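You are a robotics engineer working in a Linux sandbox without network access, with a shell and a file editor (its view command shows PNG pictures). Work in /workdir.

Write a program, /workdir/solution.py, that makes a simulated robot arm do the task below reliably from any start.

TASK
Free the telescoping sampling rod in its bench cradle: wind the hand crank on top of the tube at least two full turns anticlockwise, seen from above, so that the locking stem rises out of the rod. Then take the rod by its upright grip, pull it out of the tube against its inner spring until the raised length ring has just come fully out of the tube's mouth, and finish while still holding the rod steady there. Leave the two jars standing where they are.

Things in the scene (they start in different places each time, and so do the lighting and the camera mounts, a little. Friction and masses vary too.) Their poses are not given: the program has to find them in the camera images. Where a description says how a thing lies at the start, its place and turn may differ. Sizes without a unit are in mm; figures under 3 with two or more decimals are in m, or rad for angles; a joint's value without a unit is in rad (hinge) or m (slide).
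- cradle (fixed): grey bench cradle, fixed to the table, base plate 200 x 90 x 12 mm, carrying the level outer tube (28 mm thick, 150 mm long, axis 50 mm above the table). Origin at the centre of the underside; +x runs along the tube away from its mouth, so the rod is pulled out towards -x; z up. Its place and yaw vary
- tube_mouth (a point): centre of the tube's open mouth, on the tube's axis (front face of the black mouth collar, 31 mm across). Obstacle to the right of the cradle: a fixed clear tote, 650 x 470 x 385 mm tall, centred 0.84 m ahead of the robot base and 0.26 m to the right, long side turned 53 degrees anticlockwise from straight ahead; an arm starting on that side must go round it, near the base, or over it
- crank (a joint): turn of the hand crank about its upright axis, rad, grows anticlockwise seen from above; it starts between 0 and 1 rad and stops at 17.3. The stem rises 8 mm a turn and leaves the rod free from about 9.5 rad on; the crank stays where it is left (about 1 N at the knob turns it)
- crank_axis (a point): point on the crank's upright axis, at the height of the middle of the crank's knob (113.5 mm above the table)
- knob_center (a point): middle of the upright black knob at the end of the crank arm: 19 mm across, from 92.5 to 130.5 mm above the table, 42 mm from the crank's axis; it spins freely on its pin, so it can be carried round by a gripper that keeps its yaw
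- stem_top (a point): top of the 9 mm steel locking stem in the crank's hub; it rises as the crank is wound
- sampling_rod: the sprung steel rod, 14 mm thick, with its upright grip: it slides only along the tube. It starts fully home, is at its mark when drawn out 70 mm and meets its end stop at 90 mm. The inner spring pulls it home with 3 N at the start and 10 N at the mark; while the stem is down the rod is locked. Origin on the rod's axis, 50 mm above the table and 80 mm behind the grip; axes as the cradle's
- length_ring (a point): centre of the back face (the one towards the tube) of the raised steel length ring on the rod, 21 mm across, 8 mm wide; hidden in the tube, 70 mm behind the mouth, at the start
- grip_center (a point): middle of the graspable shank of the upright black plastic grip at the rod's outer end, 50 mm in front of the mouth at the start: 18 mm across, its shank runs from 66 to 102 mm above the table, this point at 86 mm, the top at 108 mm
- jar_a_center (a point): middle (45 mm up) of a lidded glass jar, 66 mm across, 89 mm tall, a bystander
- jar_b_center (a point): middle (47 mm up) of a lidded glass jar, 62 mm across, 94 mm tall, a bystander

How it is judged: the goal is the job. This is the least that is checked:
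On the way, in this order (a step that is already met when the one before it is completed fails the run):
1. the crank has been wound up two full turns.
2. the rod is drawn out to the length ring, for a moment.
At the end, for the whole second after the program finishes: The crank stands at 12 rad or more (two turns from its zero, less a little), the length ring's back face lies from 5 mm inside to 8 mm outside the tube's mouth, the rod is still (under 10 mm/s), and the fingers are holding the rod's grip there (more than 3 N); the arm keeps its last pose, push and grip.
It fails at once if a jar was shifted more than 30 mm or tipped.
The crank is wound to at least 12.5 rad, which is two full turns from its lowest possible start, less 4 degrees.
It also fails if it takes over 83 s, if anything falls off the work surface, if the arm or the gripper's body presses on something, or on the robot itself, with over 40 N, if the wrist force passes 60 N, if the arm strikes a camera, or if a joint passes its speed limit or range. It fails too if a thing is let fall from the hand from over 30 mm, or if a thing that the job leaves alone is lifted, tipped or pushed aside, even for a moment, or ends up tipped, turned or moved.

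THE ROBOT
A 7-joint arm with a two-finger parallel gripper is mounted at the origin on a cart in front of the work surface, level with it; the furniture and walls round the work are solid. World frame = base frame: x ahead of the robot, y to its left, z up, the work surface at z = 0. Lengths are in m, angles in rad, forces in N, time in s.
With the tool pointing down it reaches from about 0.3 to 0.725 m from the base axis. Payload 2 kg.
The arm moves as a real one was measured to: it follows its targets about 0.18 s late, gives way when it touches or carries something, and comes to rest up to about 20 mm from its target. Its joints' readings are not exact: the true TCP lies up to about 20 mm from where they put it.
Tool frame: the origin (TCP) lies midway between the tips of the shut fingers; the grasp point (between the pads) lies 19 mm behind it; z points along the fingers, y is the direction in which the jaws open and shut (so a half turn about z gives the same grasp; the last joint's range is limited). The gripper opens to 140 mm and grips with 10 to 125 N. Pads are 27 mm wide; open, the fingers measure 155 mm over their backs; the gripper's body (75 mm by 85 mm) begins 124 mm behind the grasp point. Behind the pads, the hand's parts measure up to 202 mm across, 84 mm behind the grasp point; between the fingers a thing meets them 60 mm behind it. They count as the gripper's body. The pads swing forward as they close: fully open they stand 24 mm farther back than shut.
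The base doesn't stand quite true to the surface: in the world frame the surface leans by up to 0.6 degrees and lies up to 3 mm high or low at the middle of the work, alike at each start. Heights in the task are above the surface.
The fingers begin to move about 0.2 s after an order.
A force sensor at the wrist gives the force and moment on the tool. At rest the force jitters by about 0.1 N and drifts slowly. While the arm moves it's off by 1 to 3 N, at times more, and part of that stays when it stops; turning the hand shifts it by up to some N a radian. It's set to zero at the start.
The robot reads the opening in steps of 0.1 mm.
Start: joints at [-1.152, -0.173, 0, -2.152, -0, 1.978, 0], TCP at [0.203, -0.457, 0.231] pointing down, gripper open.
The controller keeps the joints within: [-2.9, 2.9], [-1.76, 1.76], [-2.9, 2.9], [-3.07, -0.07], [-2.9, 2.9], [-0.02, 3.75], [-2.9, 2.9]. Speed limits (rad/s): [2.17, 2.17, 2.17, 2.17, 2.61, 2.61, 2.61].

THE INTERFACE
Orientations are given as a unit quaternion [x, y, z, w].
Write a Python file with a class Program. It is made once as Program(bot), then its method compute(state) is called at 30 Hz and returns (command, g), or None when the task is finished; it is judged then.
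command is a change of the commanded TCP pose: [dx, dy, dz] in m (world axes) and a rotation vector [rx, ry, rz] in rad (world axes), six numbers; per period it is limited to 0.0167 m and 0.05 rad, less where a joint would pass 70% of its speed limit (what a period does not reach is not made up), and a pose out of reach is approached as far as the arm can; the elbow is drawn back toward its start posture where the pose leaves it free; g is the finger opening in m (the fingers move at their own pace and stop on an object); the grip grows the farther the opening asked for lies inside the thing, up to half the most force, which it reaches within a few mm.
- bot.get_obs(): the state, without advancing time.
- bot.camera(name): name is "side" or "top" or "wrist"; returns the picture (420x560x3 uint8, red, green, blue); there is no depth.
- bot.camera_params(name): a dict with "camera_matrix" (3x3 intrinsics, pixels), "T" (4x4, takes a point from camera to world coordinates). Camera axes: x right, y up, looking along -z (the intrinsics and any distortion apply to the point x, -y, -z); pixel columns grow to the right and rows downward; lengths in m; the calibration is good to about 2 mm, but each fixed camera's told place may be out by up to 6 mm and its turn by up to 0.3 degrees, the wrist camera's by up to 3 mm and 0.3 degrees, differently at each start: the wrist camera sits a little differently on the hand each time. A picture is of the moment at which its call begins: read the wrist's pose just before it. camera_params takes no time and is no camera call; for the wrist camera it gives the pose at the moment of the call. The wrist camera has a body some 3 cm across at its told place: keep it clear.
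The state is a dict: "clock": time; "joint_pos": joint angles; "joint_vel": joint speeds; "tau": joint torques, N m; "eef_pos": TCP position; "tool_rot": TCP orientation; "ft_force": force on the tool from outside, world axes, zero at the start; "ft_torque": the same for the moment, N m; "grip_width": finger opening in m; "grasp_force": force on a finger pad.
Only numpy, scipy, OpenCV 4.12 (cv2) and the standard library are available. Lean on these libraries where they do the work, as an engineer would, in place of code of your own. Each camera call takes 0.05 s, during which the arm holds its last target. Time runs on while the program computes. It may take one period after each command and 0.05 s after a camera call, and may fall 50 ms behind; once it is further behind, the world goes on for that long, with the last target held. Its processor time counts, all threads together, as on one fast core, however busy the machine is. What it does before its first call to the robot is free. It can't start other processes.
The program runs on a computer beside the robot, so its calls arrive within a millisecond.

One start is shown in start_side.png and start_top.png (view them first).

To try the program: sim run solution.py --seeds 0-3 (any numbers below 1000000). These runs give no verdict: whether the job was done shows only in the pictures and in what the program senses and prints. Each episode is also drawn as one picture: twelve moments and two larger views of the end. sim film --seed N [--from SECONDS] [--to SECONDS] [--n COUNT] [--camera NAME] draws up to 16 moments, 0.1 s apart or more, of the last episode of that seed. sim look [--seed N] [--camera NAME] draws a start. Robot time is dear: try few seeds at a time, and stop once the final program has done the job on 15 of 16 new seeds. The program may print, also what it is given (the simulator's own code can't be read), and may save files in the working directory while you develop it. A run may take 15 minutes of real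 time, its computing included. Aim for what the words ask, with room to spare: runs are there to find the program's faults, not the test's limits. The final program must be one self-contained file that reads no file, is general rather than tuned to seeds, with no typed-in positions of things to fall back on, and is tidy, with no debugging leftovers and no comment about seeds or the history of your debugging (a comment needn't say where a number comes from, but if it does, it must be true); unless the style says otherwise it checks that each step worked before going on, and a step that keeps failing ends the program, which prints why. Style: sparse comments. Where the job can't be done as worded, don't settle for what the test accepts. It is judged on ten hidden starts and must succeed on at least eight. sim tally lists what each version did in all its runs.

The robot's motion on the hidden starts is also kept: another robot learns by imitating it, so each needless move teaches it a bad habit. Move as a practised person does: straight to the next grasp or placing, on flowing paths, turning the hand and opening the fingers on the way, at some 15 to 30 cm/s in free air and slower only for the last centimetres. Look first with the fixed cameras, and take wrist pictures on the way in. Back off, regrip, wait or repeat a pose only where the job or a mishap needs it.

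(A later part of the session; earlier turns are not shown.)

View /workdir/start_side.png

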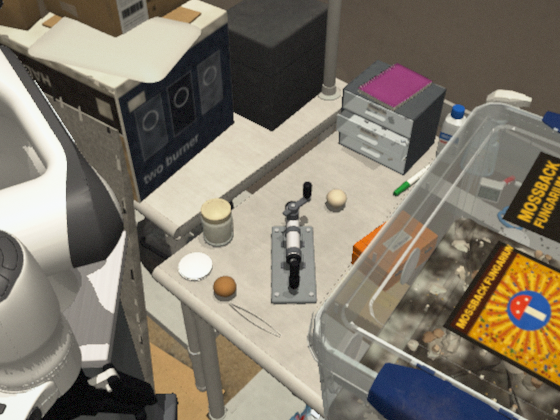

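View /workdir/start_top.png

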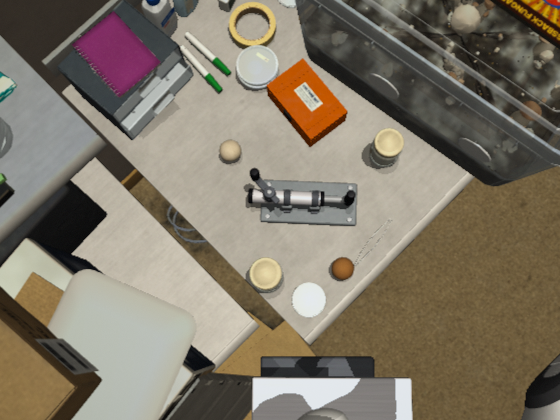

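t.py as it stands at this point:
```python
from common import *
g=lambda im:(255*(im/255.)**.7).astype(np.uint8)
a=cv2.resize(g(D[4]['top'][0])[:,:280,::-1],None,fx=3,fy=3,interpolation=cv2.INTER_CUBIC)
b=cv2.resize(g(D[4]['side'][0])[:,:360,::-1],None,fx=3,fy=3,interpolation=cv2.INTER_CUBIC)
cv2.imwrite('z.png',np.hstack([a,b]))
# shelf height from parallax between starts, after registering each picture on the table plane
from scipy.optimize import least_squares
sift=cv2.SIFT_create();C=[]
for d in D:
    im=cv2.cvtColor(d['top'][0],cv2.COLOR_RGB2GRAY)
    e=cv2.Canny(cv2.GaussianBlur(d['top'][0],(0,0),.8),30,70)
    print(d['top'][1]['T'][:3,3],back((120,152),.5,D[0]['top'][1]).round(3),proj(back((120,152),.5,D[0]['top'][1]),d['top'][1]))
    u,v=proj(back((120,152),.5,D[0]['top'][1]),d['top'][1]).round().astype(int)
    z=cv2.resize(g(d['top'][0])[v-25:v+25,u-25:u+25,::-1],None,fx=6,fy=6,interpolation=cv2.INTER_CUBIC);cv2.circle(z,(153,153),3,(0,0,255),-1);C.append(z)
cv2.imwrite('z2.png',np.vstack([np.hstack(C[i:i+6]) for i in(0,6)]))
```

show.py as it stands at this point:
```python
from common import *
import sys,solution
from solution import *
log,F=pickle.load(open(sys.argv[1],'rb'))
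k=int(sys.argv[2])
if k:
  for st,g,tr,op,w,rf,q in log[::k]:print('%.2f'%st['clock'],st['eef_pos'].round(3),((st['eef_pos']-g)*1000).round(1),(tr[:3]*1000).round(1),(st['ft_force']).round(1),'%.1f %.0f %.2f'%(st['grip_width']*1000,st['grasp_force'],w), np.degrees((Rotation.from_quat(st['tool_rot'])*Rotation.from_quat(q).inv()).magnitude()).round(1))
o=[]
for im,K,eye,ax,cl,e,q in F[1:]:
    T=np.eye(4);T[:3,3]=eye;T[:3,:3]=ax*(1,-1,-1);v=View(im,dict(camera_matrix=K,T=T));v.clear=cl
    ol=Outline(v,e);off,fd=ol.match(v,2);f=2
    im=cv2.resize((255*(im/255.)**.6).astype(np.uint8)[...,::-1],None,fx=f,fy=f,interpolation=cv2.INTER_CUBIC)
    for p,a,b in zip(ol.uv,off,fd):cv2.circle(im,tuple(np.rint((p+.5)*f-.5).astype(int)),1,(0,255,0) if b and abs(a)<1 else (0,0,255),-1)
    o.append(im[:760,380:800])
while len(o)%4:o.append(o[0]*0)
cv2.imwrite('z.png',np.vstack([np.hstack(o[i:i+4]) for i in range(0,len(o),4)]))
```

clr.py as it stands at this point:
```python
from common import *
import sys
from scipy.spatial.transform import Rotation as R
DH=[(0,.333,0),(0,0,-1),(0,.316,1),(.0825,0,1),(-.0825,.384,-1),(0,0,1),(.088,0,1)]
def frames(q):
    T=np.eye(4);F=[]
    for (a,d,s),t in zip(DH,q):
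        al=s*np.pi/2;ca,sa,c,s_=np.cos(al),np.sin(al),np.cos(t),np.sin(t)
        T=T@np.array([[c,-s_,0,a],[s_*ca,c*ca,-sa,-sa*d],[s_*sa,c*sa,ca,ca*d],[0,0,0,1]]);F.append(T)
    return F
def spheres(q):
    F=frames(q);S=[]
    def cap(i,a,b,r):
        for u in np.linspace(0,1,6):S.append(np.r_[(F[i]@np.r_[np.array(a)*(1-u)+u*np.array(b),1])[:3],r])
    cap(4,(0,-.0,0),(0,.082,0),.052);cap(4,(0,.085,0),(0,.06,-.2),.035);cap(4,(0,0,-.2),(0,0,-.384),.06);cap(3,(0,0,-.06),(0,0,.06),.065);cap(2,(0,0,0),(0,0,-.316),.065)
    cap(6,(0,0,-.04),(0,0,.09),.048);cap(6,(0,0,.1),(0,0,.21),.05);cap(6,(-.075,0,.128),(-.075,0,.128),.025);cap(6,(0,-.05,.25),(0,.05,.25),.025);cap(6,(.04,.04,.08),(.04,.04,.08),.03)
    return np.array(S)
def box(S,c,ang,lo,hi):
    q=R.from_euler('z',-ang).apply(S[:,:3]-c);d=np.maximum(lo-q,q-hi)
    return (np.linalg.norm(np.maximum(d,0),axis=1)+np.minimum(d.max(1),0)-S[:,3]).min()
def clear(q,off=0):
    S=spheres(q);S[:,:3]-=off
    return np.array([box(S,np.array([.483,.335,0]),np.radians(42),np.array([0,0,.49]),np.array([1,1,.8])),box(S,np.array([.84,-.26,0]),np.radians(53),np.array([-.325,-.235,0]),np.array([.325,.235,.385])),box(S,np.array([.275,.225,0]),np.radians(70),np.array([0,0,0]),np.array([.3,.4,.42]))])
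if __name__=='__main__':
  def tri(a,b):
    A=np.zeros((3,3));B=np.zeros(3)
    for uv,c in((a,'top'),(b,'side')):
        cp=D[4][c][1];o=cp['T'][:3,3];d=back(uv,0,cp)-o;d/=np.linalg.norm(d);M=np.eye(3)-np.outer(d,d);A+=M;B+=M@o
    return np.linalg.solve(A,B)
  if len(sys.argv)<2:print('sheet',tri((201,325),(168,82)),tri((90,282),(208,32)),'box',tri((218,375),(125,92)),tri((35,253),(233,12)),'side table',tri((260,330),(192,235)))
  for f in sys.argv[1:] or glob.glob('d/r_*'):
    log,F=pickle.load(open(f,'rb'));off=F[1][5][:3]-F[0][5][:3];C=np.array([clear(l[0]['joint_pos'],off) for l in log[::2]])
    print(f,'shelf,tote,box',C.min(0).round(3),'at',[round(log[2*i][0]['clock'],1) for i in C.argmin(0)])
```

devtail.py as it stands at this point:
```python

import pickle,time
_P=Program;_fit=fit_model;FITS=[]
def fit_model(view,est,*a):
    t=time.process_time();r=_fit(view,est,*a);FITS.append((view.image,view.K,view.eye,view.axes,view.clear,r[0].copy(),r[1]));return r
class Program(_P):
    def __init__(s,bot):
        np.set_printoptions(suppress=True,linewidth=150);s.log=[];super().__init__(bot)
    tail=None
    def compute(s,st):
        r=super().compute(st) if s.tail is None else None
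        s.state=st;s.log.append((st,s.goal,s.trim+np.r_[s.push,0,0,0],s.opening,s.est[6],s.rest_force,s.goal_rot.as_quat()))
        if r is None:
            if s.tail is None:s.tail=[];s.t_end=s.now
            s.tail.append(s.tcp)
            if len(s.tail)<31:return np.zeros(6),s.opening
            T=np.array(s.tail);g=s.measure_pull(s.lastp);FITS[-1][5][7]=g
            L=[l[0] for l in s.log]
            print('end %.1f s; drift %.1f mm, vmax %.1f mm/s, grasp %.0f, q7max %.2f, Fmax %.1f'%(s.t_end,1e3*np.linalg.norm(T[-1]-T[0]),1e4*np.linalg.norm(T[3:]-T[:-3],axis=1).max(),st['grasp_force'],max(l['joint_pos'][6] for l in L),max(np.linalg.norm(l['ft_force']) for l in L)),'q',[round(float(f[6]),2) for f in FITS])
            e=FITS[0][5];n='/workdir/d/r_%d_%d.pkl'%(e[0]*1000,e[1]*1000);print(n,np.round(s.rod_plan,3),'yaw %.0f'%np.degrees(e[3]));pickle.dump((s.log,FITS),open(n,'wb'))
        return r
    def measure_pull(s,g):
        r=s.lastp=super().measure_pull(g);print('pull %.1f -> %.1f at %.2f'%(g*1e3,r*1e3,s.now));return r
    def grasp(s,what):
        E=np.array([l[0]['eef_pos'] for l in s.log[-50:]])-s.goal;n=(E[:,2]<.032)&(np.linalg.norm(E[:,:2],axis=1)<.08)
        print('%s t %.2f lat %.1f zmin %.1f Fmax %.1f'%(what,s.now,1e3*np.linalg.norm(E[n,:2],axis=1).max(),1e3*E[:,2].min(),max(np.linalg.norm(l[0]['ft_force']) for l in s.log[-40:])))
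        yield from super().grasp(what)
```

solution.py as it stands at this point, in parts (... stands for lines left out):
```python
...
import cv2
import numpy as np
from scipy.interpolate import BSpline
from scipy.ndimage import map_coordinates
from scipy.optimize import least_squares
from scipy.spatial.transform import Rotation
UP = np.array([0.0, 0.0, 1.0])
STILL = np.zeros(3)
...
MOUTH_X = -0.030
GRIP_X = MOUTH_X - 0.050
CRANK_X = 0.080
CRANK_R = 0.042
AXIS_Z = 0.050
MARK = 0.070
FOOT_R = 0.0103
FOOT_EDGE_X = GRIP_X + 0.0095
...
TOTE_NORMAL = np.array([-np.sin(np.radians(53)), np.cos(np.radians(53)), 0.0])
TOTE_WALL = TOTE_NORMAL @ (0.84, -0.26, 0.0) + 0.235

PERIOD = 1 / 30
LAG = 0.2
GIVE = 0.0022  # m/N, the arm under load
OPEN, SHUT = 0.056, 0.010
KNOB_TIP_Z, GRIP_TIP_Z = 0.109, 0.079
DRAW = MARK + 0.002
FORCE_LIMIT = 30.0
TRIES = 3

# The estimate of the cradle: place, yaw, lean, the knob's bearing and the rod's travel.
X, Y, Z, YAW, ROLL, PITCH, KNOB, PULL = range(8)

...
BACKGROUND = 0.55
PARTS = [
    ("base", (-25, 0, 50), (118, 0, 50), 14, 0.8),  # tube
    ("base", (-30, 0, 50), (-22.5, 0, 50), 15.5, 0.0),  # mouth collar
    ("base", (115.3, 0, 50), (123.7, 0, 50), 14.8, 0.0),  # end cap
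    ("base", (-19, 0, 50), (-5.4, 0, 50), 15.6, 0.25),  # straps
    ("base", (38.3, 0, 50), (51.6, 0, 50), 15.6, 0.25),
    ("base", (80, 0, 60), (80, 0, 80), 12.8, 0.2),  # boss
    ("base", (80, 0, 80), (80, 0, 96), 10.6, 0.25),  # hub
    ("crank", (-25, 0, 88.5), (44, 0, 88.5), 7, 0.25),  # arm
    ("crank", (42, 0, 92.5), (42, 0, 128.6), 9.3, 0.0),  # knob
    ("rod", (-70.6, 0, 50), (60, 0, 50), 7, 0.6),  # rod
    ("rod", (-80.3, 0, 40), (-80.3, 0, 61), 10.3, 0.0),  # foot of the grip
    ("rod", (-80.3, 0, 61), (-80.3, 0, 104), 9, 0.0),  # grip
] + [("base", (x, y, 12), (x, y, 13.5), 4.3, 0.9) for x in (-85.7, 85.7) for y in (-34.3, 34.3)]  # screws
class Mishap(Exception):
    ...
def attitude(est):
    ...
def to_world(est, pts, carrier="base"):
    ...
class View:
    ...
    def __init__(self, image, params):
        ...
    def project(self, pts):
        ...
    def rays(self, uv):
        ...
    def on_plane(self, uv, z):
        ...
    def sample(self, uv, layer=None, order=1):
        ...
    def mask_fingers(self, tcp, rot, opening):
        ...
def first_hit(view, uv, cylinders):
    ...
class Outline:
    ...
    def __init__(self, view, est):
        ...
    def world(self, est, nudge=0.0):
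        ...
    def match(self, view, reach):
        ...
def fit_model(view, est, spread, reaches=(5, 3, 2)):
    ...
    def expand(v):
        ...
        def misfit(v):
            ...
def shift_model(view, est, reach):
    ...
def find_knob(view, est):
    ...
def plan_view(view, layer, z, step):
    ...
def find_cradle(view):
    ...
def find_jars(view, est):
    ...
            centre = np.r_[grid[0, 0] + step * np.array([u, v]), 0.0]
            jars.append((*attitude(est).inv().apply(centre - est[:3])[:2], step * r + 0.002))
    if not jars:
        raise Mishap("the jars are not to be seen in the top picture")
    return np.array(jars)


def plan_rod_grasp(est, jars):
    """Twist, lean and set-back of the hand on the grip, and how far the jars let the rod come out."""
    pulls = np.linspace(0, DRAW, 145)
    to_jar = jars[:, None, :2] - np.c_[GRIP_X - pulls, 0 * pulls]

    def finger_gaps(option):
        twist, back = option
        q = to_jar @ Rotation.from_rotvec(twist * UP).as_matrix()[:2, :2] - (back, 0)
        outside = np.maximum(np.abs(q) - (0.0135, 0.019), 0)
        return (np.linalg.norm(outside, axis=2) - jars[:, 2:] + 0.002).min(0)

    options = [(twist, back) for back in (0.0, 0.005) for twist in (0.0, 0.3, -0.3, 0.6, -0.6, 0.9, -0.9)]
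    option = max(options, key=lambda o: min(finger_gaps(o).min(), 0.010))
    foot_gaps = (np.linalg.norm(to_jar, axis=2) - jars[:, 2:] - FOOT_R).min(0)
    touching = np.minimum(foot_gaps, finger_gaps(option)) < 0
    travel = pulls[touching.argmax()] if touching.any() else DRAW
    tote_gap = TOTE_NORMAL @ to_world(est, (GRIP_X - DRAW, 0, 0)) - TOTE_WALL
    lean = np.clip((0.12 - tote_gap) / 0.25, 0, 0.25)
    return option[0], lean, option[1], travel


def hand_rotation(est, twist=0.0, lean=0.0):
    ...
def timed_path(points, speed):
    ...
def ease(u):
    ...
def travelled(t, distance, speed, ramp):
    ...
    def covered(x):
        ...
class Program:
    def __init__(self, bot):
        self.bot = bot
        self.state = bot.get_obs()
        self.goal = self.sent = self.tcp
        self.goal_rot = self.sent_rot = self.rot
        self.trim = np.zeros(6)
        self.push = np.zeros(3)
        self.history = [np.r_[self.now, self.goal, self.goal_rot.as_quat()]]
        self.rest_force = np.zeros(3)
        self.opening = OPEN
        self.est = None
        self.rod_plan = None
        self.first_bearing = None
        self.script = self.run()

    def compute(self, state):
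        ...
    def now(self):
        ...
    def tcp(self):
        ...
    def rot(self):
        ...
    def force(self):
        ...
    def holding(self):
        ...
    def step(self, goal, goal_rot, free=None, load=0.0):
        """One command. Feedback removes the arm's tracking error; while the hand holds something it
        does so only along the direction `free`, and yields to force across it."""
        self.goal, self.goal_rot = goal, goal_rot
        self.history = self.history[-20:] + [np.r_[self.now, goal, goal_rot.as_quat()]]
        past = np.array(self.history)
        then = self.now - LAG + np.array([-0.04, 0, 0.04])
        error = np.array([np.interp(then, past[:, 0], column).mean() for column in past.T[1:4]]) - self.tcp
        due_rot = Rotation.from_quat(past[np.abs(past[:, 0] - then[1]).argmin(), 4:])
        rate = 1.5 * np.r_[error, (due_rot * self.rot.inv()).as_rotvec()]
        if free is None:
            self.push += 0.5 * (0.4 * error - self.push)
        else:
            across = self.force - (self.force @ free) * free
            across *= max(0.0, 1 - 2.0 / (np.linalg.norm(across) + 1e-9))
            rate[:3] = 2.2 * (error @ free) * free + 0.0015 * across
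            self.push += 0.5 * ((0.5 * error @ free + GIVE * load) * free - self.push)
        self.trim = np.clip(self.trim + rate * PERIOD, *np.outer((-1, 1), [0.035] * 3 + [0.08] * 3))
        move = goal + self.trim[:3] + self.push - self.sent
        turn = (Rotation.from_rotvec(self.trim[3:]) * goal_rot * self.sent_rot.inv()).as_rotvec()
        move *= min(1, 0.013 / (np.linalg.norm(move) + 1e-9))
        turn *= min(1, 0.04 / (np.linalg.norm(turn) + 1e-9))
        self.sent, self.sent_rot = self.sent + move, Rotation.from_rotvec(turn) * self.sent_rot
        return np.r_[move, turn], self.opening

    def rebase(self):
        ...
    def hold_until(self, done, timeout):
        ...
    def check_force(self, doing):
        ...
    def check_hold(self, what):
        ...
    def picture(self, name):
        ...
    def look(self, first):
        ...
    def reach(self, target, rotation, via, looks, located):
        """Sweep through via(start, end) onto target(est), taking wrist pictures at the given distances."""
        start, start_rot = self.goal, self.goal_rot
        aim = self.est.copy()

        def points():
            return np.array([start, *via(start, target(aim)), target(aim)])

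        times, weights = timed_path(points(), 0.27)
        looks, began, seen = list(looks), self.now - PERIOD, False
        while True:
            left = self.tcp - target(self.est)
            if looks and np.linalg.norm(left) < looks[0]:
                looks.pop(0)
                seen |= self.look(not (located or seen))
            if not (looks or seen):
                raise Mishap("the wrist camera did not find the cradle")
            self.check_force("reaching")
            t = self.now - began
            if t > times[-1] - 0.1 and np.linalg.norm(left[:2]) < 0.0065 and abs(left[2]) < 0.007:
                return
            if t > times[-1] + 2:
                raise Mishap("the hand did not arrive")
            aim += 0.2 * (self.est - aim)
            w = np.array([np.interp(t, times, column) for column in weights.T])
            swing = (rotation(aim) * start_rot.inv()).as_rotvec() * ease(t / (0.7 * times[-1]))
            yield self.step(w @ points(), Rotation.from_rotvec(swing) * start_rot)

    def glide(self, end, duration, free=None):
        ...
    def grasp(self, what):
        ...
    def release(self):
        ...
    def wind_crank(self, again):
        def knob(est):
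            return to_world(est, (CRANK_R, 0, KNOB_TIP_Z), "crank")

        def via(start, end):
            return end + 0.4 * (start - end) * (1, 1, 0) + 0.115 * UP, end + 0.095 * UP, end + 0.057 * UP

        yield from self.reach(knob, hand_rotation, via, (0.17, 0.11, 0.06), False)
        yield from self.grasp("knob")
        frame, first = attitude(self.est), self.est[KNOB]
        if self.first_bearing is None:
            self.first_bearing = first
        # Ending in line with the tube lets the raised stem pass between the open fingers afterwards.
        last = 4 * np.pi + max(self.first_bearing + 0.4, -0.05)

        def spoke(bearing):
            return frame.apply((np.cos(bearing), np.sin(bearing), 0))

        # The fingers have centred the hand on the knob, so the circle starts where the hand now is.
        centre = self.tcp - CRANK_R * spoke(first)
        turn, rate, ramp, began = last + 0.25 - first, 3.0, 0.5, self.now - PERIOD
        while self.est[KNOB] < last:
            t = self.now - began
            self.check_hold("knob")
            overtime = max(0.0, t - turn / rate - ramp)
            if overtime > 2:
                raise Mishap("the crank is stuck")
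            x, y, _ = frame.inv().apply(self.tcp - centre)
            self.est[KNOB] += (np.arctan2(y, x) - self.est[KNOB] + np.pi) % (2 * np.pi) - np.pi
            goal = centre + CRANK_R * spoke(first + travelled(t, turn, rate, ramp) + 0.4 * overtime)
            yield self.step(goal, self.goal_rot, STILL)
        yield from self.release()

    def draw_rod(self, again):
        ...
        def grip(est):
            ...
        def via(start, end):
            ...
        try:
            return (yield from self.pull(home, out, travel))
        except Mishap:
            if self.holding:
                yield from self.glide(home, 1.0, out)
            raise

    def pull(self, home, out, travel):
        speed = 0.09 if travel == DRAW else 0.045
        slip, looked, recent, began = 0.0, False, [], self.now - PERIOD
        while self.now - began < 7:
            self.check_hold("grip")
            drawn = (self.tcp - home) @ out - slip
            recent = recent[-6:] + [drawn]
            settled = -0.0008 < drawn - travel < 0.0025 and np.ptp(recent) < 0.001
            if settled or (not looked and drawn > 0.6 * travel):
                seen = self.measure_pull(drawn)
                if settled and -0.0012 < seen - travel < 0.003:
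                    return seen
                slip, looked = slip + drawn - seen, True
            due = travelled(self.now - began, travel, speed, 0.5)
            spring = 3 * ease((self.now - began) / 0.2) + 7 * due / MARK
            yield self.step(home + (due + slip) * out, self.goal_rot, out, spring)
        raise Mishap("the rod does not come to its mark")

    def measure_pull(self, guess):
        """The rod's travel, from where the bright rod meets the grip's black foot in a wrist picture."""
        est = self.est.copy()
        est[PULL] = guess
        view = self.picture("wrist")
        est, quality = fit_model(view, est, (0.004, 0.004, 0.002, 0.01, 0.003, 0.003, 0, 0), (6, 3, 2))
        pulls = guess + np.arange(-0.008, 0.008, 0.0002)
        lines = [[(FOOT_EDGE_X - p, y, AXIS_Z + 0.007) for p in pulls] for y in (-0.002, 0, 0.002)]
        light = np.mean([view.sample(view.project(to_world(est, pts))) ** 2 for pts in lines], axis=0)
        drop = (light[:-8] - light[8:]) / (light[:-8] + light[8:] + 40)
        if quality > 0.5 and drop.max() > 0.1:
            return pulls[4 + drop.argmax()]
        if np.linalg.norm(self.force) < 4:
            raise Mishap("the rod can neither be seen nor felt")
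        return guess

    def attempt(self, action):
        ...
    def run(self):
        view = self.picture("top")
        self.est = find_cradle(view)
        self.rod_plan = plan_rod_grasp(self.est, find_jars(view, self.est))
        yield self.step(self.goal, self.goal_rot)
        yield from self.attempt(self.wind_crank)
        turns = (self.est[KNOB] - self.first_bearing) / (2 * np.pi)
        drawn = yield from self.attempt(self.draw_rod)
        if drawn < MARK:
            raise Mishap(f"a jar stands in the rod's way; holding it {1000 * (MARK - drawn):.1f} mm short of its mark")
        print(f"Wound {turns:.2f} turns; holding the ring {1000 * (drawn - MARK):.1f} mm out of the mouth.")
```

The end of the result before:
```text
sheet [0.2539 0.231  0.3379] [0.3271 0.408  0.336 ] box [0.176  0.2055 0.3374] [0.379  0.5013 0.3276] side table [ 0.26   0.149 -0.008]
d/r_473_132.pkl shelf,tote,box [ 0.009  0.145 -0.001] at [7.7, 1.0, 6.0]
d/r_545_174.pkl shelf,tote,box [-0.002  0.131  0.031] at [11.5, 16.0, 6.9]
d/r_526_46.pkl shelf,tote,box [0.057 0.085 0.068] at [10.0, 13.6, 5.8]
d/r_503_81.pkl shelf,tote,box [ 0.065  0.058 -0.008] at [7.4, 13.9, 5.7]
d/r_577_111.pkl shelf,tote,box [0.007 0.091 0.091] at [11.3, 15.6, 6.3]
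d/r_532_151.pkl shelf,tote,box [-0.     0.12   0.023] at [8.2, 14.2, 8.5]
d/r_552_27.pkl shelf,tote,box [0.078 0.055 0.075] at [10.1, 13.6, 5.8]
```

```bash
cd /workdir; sed -i 's/np.array(\[.3,.4,.42\])/np.array([.3,.4,.345])/; s/\[.275,.225,0\]/[.24,.21,0]/; s/np.array(\[0,0,.49\])/np.array([0,0,.46])/' clr.py; cat > t.py <<'E'
from clr import *
import solution as S, sur
def ik(p,r,q3):
    q=np.array([.2,.3,q3,-1.9,0,2.2,2.2]);k=[0,1,3,4,5,6]
    for _ in range(8):
        x,rr,J=sur.kin(q);q[k]+=np.linalg.solve(J[:,k],np.r_[p-x,(r*rr.inv()).as_rotvec()])
    return q
for Y in(.20,.18):
 print(Y)
 for x in(.46,.52,.59):
  for y in(.02,.08,.13,.185):
    o=[];Q=[]
    for yaw in np.radians([68,90,112]):
        e=np.array([x,y,0,yaw,0,0,0,0]);lean=-np.clip((S.to_world(e,(.08,0,0))[1]+.042-Y)/.35,0,.4)
        for b in np.arange(8)*np.pi/4:
          for q3 in(0,.35):
            e[6]=b;q=ik(S.to_world(e,(.042,0,.105),'crank'),S.hand_rotation(e,0,lean),q3);o.append(clear(q));Q.append(q)
    print(x,y,round(lean,2),np.min(o,0).round(3),np.max(Q,0)[6].round(2))
E
OMP_NUM_THREADS=1 python3 t.py
```

```text
0.2
0.46 0.02 -0.0 [0.1 0.1 0.1] 2.23
0.46 0.08 -0.0 [0.1 0.2 0.1] 2.35
0.46 0.13 -0.13 [0.1 0.2 0.1] 2.29
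0.46 0.185 -0.29 [0.1 0.2 0.1] 2.17
0.52 0.02 -0.0 [0.1 0.1 0.1] 2.25
0.52 0.08 -0.0 [0.  0.1 0.1] 2.36
0.52 0.13 -0.13 [0.  0.2 0.1] 2.3
0.52 0.185 -0.29 [0.  0.2 0.1] 2.19
0.59 0.02 -0.0 [0.1 0.  0.2] 2.26
0.59 0.08 -0.0 [0.  0.1 0.1] 2.36
0.59 0.13 -0.13 [0.  0.1 0.2] 2.31
0.59 0.185 -0.29 [0.  0.1 0.2] 2.22
0.18
0.46 0.02 -0.0 [0.1 0.1 0.1] 2.23
0.46 0.08 -0.05 [0.1 0.2 0.1] 2.29
0.46 0.13 -0.19 [0.1 0.2 0.1] 2.21
0.46 0.185 -0.35 [0.1 0.2 0.1] 2.06
0.52 0.02 -0.0 [0.1 0.1 0.1] 2.25
0.52 0.08 -0.05 [0.1 0.1 0.1] 2.31
0.52 0.13 -0.19 [0.  0.2 0.1] 2.22
0.52 0.185 -0.35 [0.  0.2 0.1] 2.09
0.59 0.02 -0.0 [0.1 0.  0.2] 2.26
0.59 0.08 -0.05 [0.  0.1 0.2] 2.32
0.59 0.13 -0.19 [0.  0.1 0.2] 2.25
0.59 0.185 -0.35 [0.  0.1 0.2] 2.14
```

```bash
cd /workdir; sed -i 's/np.min(o,0).round(3)/(1000*np.min(o,0)).round()/; s/for Y in(.20,.18)/for Y in(.18,.17)/' t.py; OMP_NUM_THREADS=1 python3 t.py
```

```text
0.18
0.46 0.02 -0.0 [115. 144.  74.] 2.23
0.46 0.08 -0.05 [ 88. 179.  72.] 2.29
0.46 0.13 -0.19 [ 85. 205.  79.] 2.21
0.46 0.185 -0.35 [ 65. 217.  65.] 2.06
0.52 0.02 -0.0 [ 92.  96. 107.] 2.25
0.52 0.08 -0.05 [ 55. 131. 102.] 2.31
0.52 0.13 -0.19 [ 49. 157. 118.] 2.22
0.52 0.185 -0.35 [ 32. 171. 103.] 2.09
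0.59 0.02 -0.0 [ 82.  40. 159.] 2.26
0.59 0.08 -0.05 [ 46.  75. 152.] 2.32
0.59 0.13 -0.19 [ 38. 101. 172.] 2.25
0.59 0.185 -0.35 [ 23. 118. 154.] 2.14
0.17
0.46 0.02 -0.0 [115. 144.  74.] 2.23
0.46 0.08 -0.07 [ 94. 178.  76.] 2.26
0.46 0.13 -0.22 [ 89. 204.  79.] 2.16
0.46 0.185 -0.37 [ 66. 208.  64.] 1.99
0.52 0.02 -0.0 [ 92.  96. 107.] 2.25
0.52 0.08 -0.07 [ 62. 130. 109.] 2.27
0.52 0.13 -0.22 [ 55. 156. 119.] 2.18
0.52 0.185 -0.37 [ 37. 162. 105.] 2.03
0.59 0.02 -0.0 [ 82.  40. 159.] 2.26
0.59 0.08 -0.07 [ 53.  74. 160.] 2.29
0.59 0.13 -0.22 [ 44. 101. 172.] 2.21
0.59 0.185 -0.37 [ 28. 109. 156.] 2.09
```

```bash
cd /workdir; python3 - <<'E'
s=open('solution.py').read()
def rep(a,b):
    global s
    assert s.count(a)==1,a
    s=s.replace(a,b)
def between(a,b,new):
    global s
    i=s.index(a);j=s.index(b,i) if b else len(s);s=s[:i]+new+s[j:]
rep("+ 0.235\n","+ 0.235\n# Left of this line an upright hand brings the arm's wrist close to the overhead shelf.\nSHELF_LINE = 0.175\n")
rep("KNOB_TIP_Z, GRIP_TIP_Z = 0.109, 0.079\nDRAW = MARK + 0.002","KNOB_HOLD_Z, KNOB_DEPTH = 0.121, 0.012\nGRIP_TIP_Z = 0.079\nDRAW = MARK + 0.0025")
rep("np.linspace(0, DRAW, 145)","np.linspace(0, DRAW, 146)")
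rep("def plan_rod_grasp(",'''def plan_knob_lean(est):
    """Lean of the hand that keeps the wrist clear of the shelf all round the crank's circle."""
    leftmost = to_world(est, (CRANK_X, 0, 0))[1] + CRANK_R
    return -np.clip((leftmost - SHELF_LINE) / 0.31, 0, 0.42)


def plan_rod_grasp(''')
rep('''        def knob(est):
            return to_world(est, (CRANK_R, 0, KNOB_TIP_Z), "crank")
''','''        def rotation(est):
            return hand_rotation(est, 0.0, self.knob_lean)

        def knob(est):
            return to_world(est, (CRANK_R, 0, KNOB_HOLD_Z), "crank") + rotation(est).apply(KNOB_DEPTH * UP)
''')
rep("self.reach(knob, hand_rotation,","self.reach(knob, rotation,")
rep("        self.rod_plan = None\n","        self.knob_lean = self.rod_plan = None\n")
rep("        self.rod_plan = plan_rod","        self.knob_lean = plan_knob_lean(self.est)\n        self.rod_plan = plan_rod")
rep("        if free is None:\n","        self.behind = np.linalg.norm(error)\n        if free is None:\n")
rep("        self.push = np.zeros(3)\n","        self.push = np.zeros(3)\n        self.behind = 0.0\n")
rep('''            self.check_force("reaching")
''','''            self.check_force("reaching")
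            if self.behind > 0.045:
                raise Mishap("something holds the arm back")
''')
rep('''        swing''','''        swing''')
rep('''        looks, began, seen =''','''        self.behind = 0.0
        looks, began, seen =''')
between("    def pull(","    def measure_pull",'''    def pull(self, home, out, travel):
        speed, ramp = 0.09 if travel == DRAW else 0.045, 0.6
        slip, looked, resting, began = 0.0, False, [], self.now - PERIOD
        while self.now - began < 8:
            self.check_hold("grip")
            t = self.now - began
            drawn = (self.tcp - home) @ out - slip
            low, high = (-0.0015, 0.003) if resting else (-0.0005, 0.002)
            at_mark = low < drawn - travel < high and t > travel / speed + ramp
            resting = resting[-9:] + [self.tcp] if at_mark else []
            still = len(resting) == 10 and np.linalg.norm(np.ptp(resting, axis=0)) < 0.0008
            if still or (not looked and drawn > 0.6 * travel):
                seen = self.measure_pull(drawn)
                if still and low < seen - travel < high:
                    return seen
                slip, looked = slip + drawn - seen, True
            if resting:
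                yield np.zeros(6), self.opening
            else:
                due = travelled(self.now - began, travel, speed, ramp)
                spring = 3 * ease(t / 0.2) + 7 * due / MARK
                yield self.step(home + (due + slip) * out, self.goal_rot, out, spring)
        raise Mishap("the rod does not come to its mark")

''')
open('solution.py','w').write(s)
E
sed -i "s/np.round(s.rod_plan,3),/np.round(s.rod_plan,3),'lean %.2f'%s.knob_lean,'behind %.0f'%(1e3*s.mb),/; s/^    tail=None/    tail=None;mb=0/; s/^        s.state=st;/        s.mb=max(s.mb,s.behind if s.opening>.05 else 0);s.state=st;/" devtail.py
rm d/r_*; cat solution.py devtail.py > dev.py; sim run dev.py --seeds 5-8; python3 clr.py d/r_*
```

```text
seed 5: ran (16.82 s, 0.07 s of it while the program computed)
  peaks (forces smoothed over 0.04 s; joint_speed as a share of its limit): {'wrist_N': 13.03, 'joint_speed': 0.29}
  printed:
    knob t 4.34 lat 7.1 zmin 7.7 Fmax 2.6
    grip t 12.28 lat 12.3 zmin 5.9 Fmax 2.7
    pull 46.1 -> 45.5 at 13.61
    pull 74.4 -> 74.0 at 14.43
    Wound 2.24 turns; holding the ring 4.0 mm out of the mouth.
    pull 74.0 -> 73.8 at 15.47
    end 14.4 s; drift 0.0 mm, vmax 0.1 mm/s, grasp 63, q7max 1.93, Fmax 18.7 q [0.95, 0.98, 0.87, 0.75, 0.96, 0.92, 0.96, 0.94, 0.93]
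    /workdir/d/r_545_174.pkl [0.    0.    0.    0.073] lean -0.39 behind 17 yaw 81
seed 6: ran (16.5 s, 0.08 s of it while the program computed)
  peaks (forces smoothed over 0.04 s; joint_speed as a share of its limit): {'wrist_N': 10.77, 'joint_speed': 0.29}
  printed:
    knob t 4.38 lat 7.8 zmin 6.0 Fmax 3.3
    grip t 11.95 lat 10.9 zmin 5.8 Fmax 3.0
    pull 46.1 -> 45.3 at 13.28
    pull 74.3 -> 74.1 at 14.10
    Wound 2.09 turns; holding the ring 4.1 mm out of the mouth.
    pull 74.1 -> 73.9 at 15.15
    end 14.1 s; drift 0.0 mm, vmax 0.1 mm/s, grasp 62, q7max 1.83, Fmax 11.4 q [0.96, 0.98, 0.95, 0.96, 0.97, 0.96, 0.96, 0.96, 0.96]
    /workdir/d/r_532_151.pkl [0.    0.    0.    0.073] lean -0.32 behind 17 yaw 85
seed 7: ran (16.57 s, 0.08 s of it while the program computed)
  peaks (forces smoothed over 0.04 s; joint_speed as a share of its limit): {'wrist_N': 11.98, 'joint_speed': 0.32}
  printed:
    knob t 4.05 lat 6.9 zmin 7.3 Fmax 2.4
    grip t 12.02 lat 8.5 zmin 6.5 Fmax 2.8
    pull 45.5 -> 44.9 at 13.35
    pull 74.3 -> 73.7 at 14.17
    Wound 2.20 turns; holding the ring 3.7 mm out of the mouth.
    pull 73.7 -> 73.3 at 15.22
    end 14.2 s; drift 0.0 mm, vmax 0.1 mm/s, grasp 63, q7max 2.08, Fmax 18.1 q [0.94, 0.93, 0.96, 0.93, 0.94, 0.94, 0.99, 0.96, 0.92]
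    /workdir/d/r_500_97.pkl [0.    0.    0.    0.073] lean -0.14 behind 16 yaw 79
seed 8: ran (16.72 s, 0.11 s of it while the program computed)
  peaks (forces smoothed over 0.04 s; joint_speed as a share of its limit): {'wrist_N': 11.07, 'joint_speed': 0.26}
  printed:
    knob t 4.51 lat 8.1 zmin 4.3 Fmax 2.7
    grip t 12.14 lat 7.0 zmin 6.4 Fmax 2.6
    pull 44.3 -> 43.5 at 13.47
    pull 72.2 -> 72.2 at 14.32
    Wound 2.11 turns; holding the ring 2.2 mm out of the mouth.
    pull 72.2 -> 72.2 at 15.38
    end 14.3 s; drift 0.0 mm, vmax 0.1 mm/s, grasp 63, q7max 1.58, Fmax 12.0 q [0.98, 0.95, 0.93, 0.99, 0.92, 0.96, 0.94, 0.93, 0.92]
    /workdir/d/r_541_171.pkl [0.    0.    0.    0.073] lean -0.38 behind 17 yaw 102
seed 5 drawn, picture: /workdir/pics/film_26_5.png
seed 6 drawn, picture: /workdir/pics/film_26_6.png
seed 7 drawn, picture: /workdir/pics/film_26_7.png
seed 8 drawn, picture: /workdir/pics/film_26_8.png
4 run
d/r_500_97.pkl shelf,tote,box [0.06  0.122 0.099] at [9.4, 14.0, 5.8]
d/r_532_151.pkl shelf,tote,box [0.038 0.117 0.12 ] at [9.6, 15.2, 6.0]
d/r_541_171.pkl shelf,tote,box [0.03  0.098 0.141] at [9.7, 15.4, 6.0]
d/r_545_174.pkl shelf,tote,box [0.033 0.127 0.13 ] at [9.9, 15.5, 6.2]
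```

```bash
cd /workdir; python3 show.py d/r_545_174.pkl 3 | awk '$1>3.2&&$1<5.4 || $1>9.4&&$1<13'
```

View /workdir/z.png

View /workdir/pics/film_26_5.png

```text
3.27 [0.562 0.191 0.201] [-36.1 -34.6  16.9] [15.7 11.3 -0.5] [-1.6 -0.6  1.7] 56.0 0 -1.53 1.5
3.42 [0.587 0.217 0.192] [-21.  -22.3  23.9] [16.  12.  -1.3] [-0.5  0.   0.3] 56.0 0 -1.53 0.8
3.52 [0.598 0.233 0.183] [-12.7  -9.7  26.4] [15.8 10.3 -2.1] [0.5 0.3 0.3] 56.0 0 -1.53 1.0
3.62 [0.607 0.245 0.171] [-4.9  0.5 24. ] [14.8  8.1 -2.3] [-0.1  0.8 -0.4] 56.0 0 -1.53 0.9
3.77 [0.614 0.253 0.15 ] [ 0.9  6.3 15.1] [13.3  5.5 -0.5] [ 1.4  0.2 -0.9] 56.0 0 -1.53 1.2
3.88 [0.616 0.252 0.139] [ 2.6  5.4 11.1] [12.4  4.6  0.8] [ 0.6  0.2 -1.2] 56.0 0 -1.53 1.6
3.98 [0.617 0.251 0.132] [4.2 3.6 9. ] [11.3  4.8  1.3] [ 0.8 -0.5 -0.1] 56.0 0 -1.53 2.0
4.08 [0.619 0.25  0.127] [5.6 2.4 8.7] [10.   5.1  0.9] [ 0.9 -0.3  0.3] 56.0 0 -1.53 2.0
4.17 [0.62  0.25  0.124] [6.5 2.4 9. ] [8.6 4.9 0.1] [ 0.4 -0.7  0.5] 56.0 0 -1.53 1.8
4.28 [0.62 0.25 0.12] [6.4 2.9 8.2] [ 7.6  4.4 -0.5] [0.1 0.1 0.4] 56.0 0 -1.53 1.4
4.38 [0.619 0.25  0.116] [5.3 3.  4.8] [ 9.2  5.1 -0.2] [ 1.  -0.6  0.5] 56.0 0 -1.53 1.0
4.47 [0.617 0.25  0.112] [4.1 2.4 0.8] [ 9.8  5.4 -0. ] [-0.1  0.6 -0.2] 56.0 0 -1.53 0.8
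4.58 [0.617 0.249 0.11 ] [ 4.   2.1 -1.3] [ 9.8  5.4 -0. ] [ 0.5 -0.2  0.1] 50.1 0 -1.53 0.7
4.67 [0.616 0.25  0.109] [ 2.5  2.7 -2. ] [9.2 5.4 0.5] [-13.1  -0.9  13.3] 25.7 8 -1.53 0.7
4.78 [0.612 0.255 0.11 ] [-0.2  1.4  0.4] [ 5.2 -0.1  1.4] [-4.1 -0.5  4.1] 15.5 66 -1.48 1.0
4.88 [0.612 0.255 0.11 ] [-0.5 -1.2  0.4] [ 4.1 -0.1  1.6] [-3.5 -0.8  3.9] 15.5 65 -1.48 0.9
4.97 [0.611 0.255 0.11 ] [-0.3 -7.4  0.6] [ 3.7 -0.2  1.8] [-3.4 -1.2  4. ] 15.5 65 -1.48 0.8
5.08 [0.611 0.256 0.11 ] [  1.9 -16.    0.8] [ 3.4 -0.3  2.1] [-2.8 -1.1  3.9] 15.5 65 -1.45 0.6
5.17 [0.611 0.26  0.11 ] [  7.5 -22.8   1.2] [ 3.1 -0.5  2.3] [-1.7 -2.6  4.6] 15.5 65 -1.36 0.5
5.28 [0.61  0.267 0.11 ] [ 15.2 -24.1   1.7] [ 2.9 -0.8  2.7] [-1.3 -2.8  4.5] 15.5 65 -1.18 0.9
5.38 [0.607 0.277 0.11 ] [ 22.8 -20.2   2. ] [ 2.8 -1.   2.9] [-1.5 -2.7  4.8] 15.5 65 -0.92 1.3
9.47 [0.61  0.255 0.111] [ 16.5 -36.7   2.6] [-1.2 -0.2  3.8] [ 6.7 -3.  -1.3] 15.5 65 11.10 1.1
9.57 [0.609 0.269 0.111] [ 25.5 -28.4   2.9] [-0.6 -0.4  3.5] [ 6.7 -1.1 -0.8] 15.5 65 11.43 1.0
9.68 [0.603 0.283 0.111] [ 27.9 -16.5   2.8] [-0.2 -0.5  3.5] [ 1.6 -2.1  3.9] 15.5 65 11.80 0.9
9.78 [0.594 0.292 0.11 ] [23.8 -7.6  2.7] [-0.4 -1.   4.1] [ 1.7 -2.1  2.2] 15.5 65 12.12 1.0
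9.88 [0.586 0.297 0.11 ] [17.5 -2.8  2.5] [-0.5 -1.   4.1] [ 0.4 -1.2  2.9] 15.5 65 12.34 1.3
9.97 [0.58  0.299 0.11 ] [12.6 -0.8  2.5] [-0.5 -1.   4.1] [ 1.1 -0.1  2.4] 15.5 65 12.48 1.4
10.07 [0.577 0.299 0.11 ] [10.6  0.1  2.5] [-0.5 -1.   4.1] [1.3 0.4 1.5] 15.5 65 12.53 1.4
10.18 [0.575 0.3   0.11 ] [8.9 0.4 2.5] [-0.5 -1.   4.1] [1.6 1.1 1.4] 15.5 65 12.53 1.3
10.28 [0.574 0.3   0.11 ] [7.8 0.5 2.5] [-0.5 -1.   4.1] [1.5 0.8 0.9] 15.5 65 12.53 1.1
10.38 [0.571 0.299 0.108] [-1.   1.  -2.6] [-3.8 -0.8  1.9] [-0.1 -0.3  0.2] 37.8 0 12.53 1.1
10.47 [0.569 0.298 0.106] [ -2.9   5.6 -10.8] [-1.7 -0.2  2.9] [ 0.   0.1 -0.3] 55.8 0 12.53 1.4
10.57 [0.569 0.298 0.106] [ -1.7  16.4 -19.4] [-0.7 -0.2  4.3] [ 0.3  0.2 -0.7] 56.0 0 12.53 2.2
10.68 [0.571 0.295 0.109] [  2.7  30.4 -25.7] [-1.2 -1.3  6.3] [-0.2  0.7 -0.7] 56.0 0 12.53 3.2
10.78 [0.575 0.286 0.116] [ 10.   45.3 -27.2] [-3.6 -2.6  8.4] [ 1.3  0.8 -1. ] 56.0 0 12.53 4.1
10.88 [0.576 0.27  0.126] [ 13.7  55.9 -22.8] [-6.1 -4.2  9.7] [ 0.3  0.2 -0.6] 56.0 0 12.53 4.8
10.97 [0.574 0.248 0.138] [ 15.   60.4 -13.5] [-7.9 -6.   9.4] [0.7 0.9 1.6] 56.0 0 12.53 5.2
11.07 [0.57  0.221 0.15 ] [14.7 59.9 -3.1] [-9.2 -7.   7.4] [1.6 1.6 1.5] 56.0 0 12.53 5.4
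11.18 [0.565 0.191 0.157] [12.6 53.4  5.3] [-9.8 -6.5  5. ] [0.7 0.5 0.5] 56.0 0 12.53 5.4
11.28 [0.56  0.161 0.159] [ 9.7 43.1 10.2] [-9.7 -5.4  3.5] [-0.6  0.6 -0.4] 56.0 0 12.61 5.1
11.43 [0.553 0.127 0.154] [ 5.5 28.7 16.1] [-8.9 -4.6  3.5] [-0.8 -1.2  1. ] 56.0 0 12.61 4.7
11.53 [0.55  0.111 0.148] [ 3.  18.6 20.6] [-8.5 -5.3  3.5] [-0.  -0.3 -0.1] 56.0 0 12.61 4.0
11.62 [0.545 0.099 0.141] [-1.6  8.  23.4] [-7.3 -5.1  2.9] [ 0.9 -0.5  1.3] 56.0 0 12.61 2.7
11.78 [0.538 0.088 0.129] [-8.8 -2.  23. ] [-4.4 -3.7  1.1] [-0.4 -0.9  0.2] 56.0 0 12.57 1.0
11.88 [0.535 0.084 0.121] [-11.6  -5.2  21. ] [-1.2 -1.7 -0.6] [ 0.  -1.3  1. ] 56.0 0 12.57 1.4
11.97 [0.537 0.083 0.113] [-9.9 -5.8 17.8] [ 0.2 -0.5 -1.5] [ 0.4 -0.1  0.4] 56.0 0 12.57 1.6
12.07 [0.54  0.084 0.104] [-7.1 -5.  12.9] [ 0.4  0.1 -1.3] [ 0.3  0.7 -0.7] 56.0 0 12.57 1.5
12.18 [0.542 0.086 0.095] [-4.9 -3.6  8.2] [ 0.3  0.2 -0.3] [ 0.8 -0.4  0.2] 56.0 0 12.57 1.4
12.28 [0.543 0.087 0.089] [-3.8 -2.6  4.2] [-0.5 -0.5  0.4] [ 0.6  0.1 -0.4] 56.0 0 12.57 1.3
12.38 [0.544 0.087 0.086] [-3.3 -2.3  0.8] [-1.3 -1.1  0.4] [ 0.7 -0.1 -0.1] 56.0 0 12.57 1.1
12.47 [0.544 0.087 0.084] [-3.4 -2.2 -0.9] [-1.4 -1.2  0.4] [ 0.5  0.  -0. ] 56.0 0 12.57 1.0
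12.57 [0.544 0.087 0.083] [-3.4 -2.1 -1.9] [-1.4 -1.2  0.4] [-0.1 -0.3 -0. ] 33.7 0 12.57 0.8
12.68 [0.544 0.087 0.083] [0.1 0.1 0.5] [ 0.8 -0.4  1.9] [-3.2  0.8 -1.8] 14.8 62 12.57 0.7
12.78 [0.544 0.087 0.083] [-0.   1.   0.3] [-0.2 -4.4  1.8] [-1.   0.   2.3] 14.8 63 12.57 0.6
12.88 [0.544 0.087 0.083] [0.4 3.7 0.2] [-0.7 -6.4  2. ] [-0.9  0.4  3.1] 14.8 63 12.57 0.5
12.97 [0.544 0.087 0.083] [1.2 8.4 0.2] [-1.  -7.9  2.2] [-0.1  2.7  2.1] 14.8 63 12.57 0.4
```

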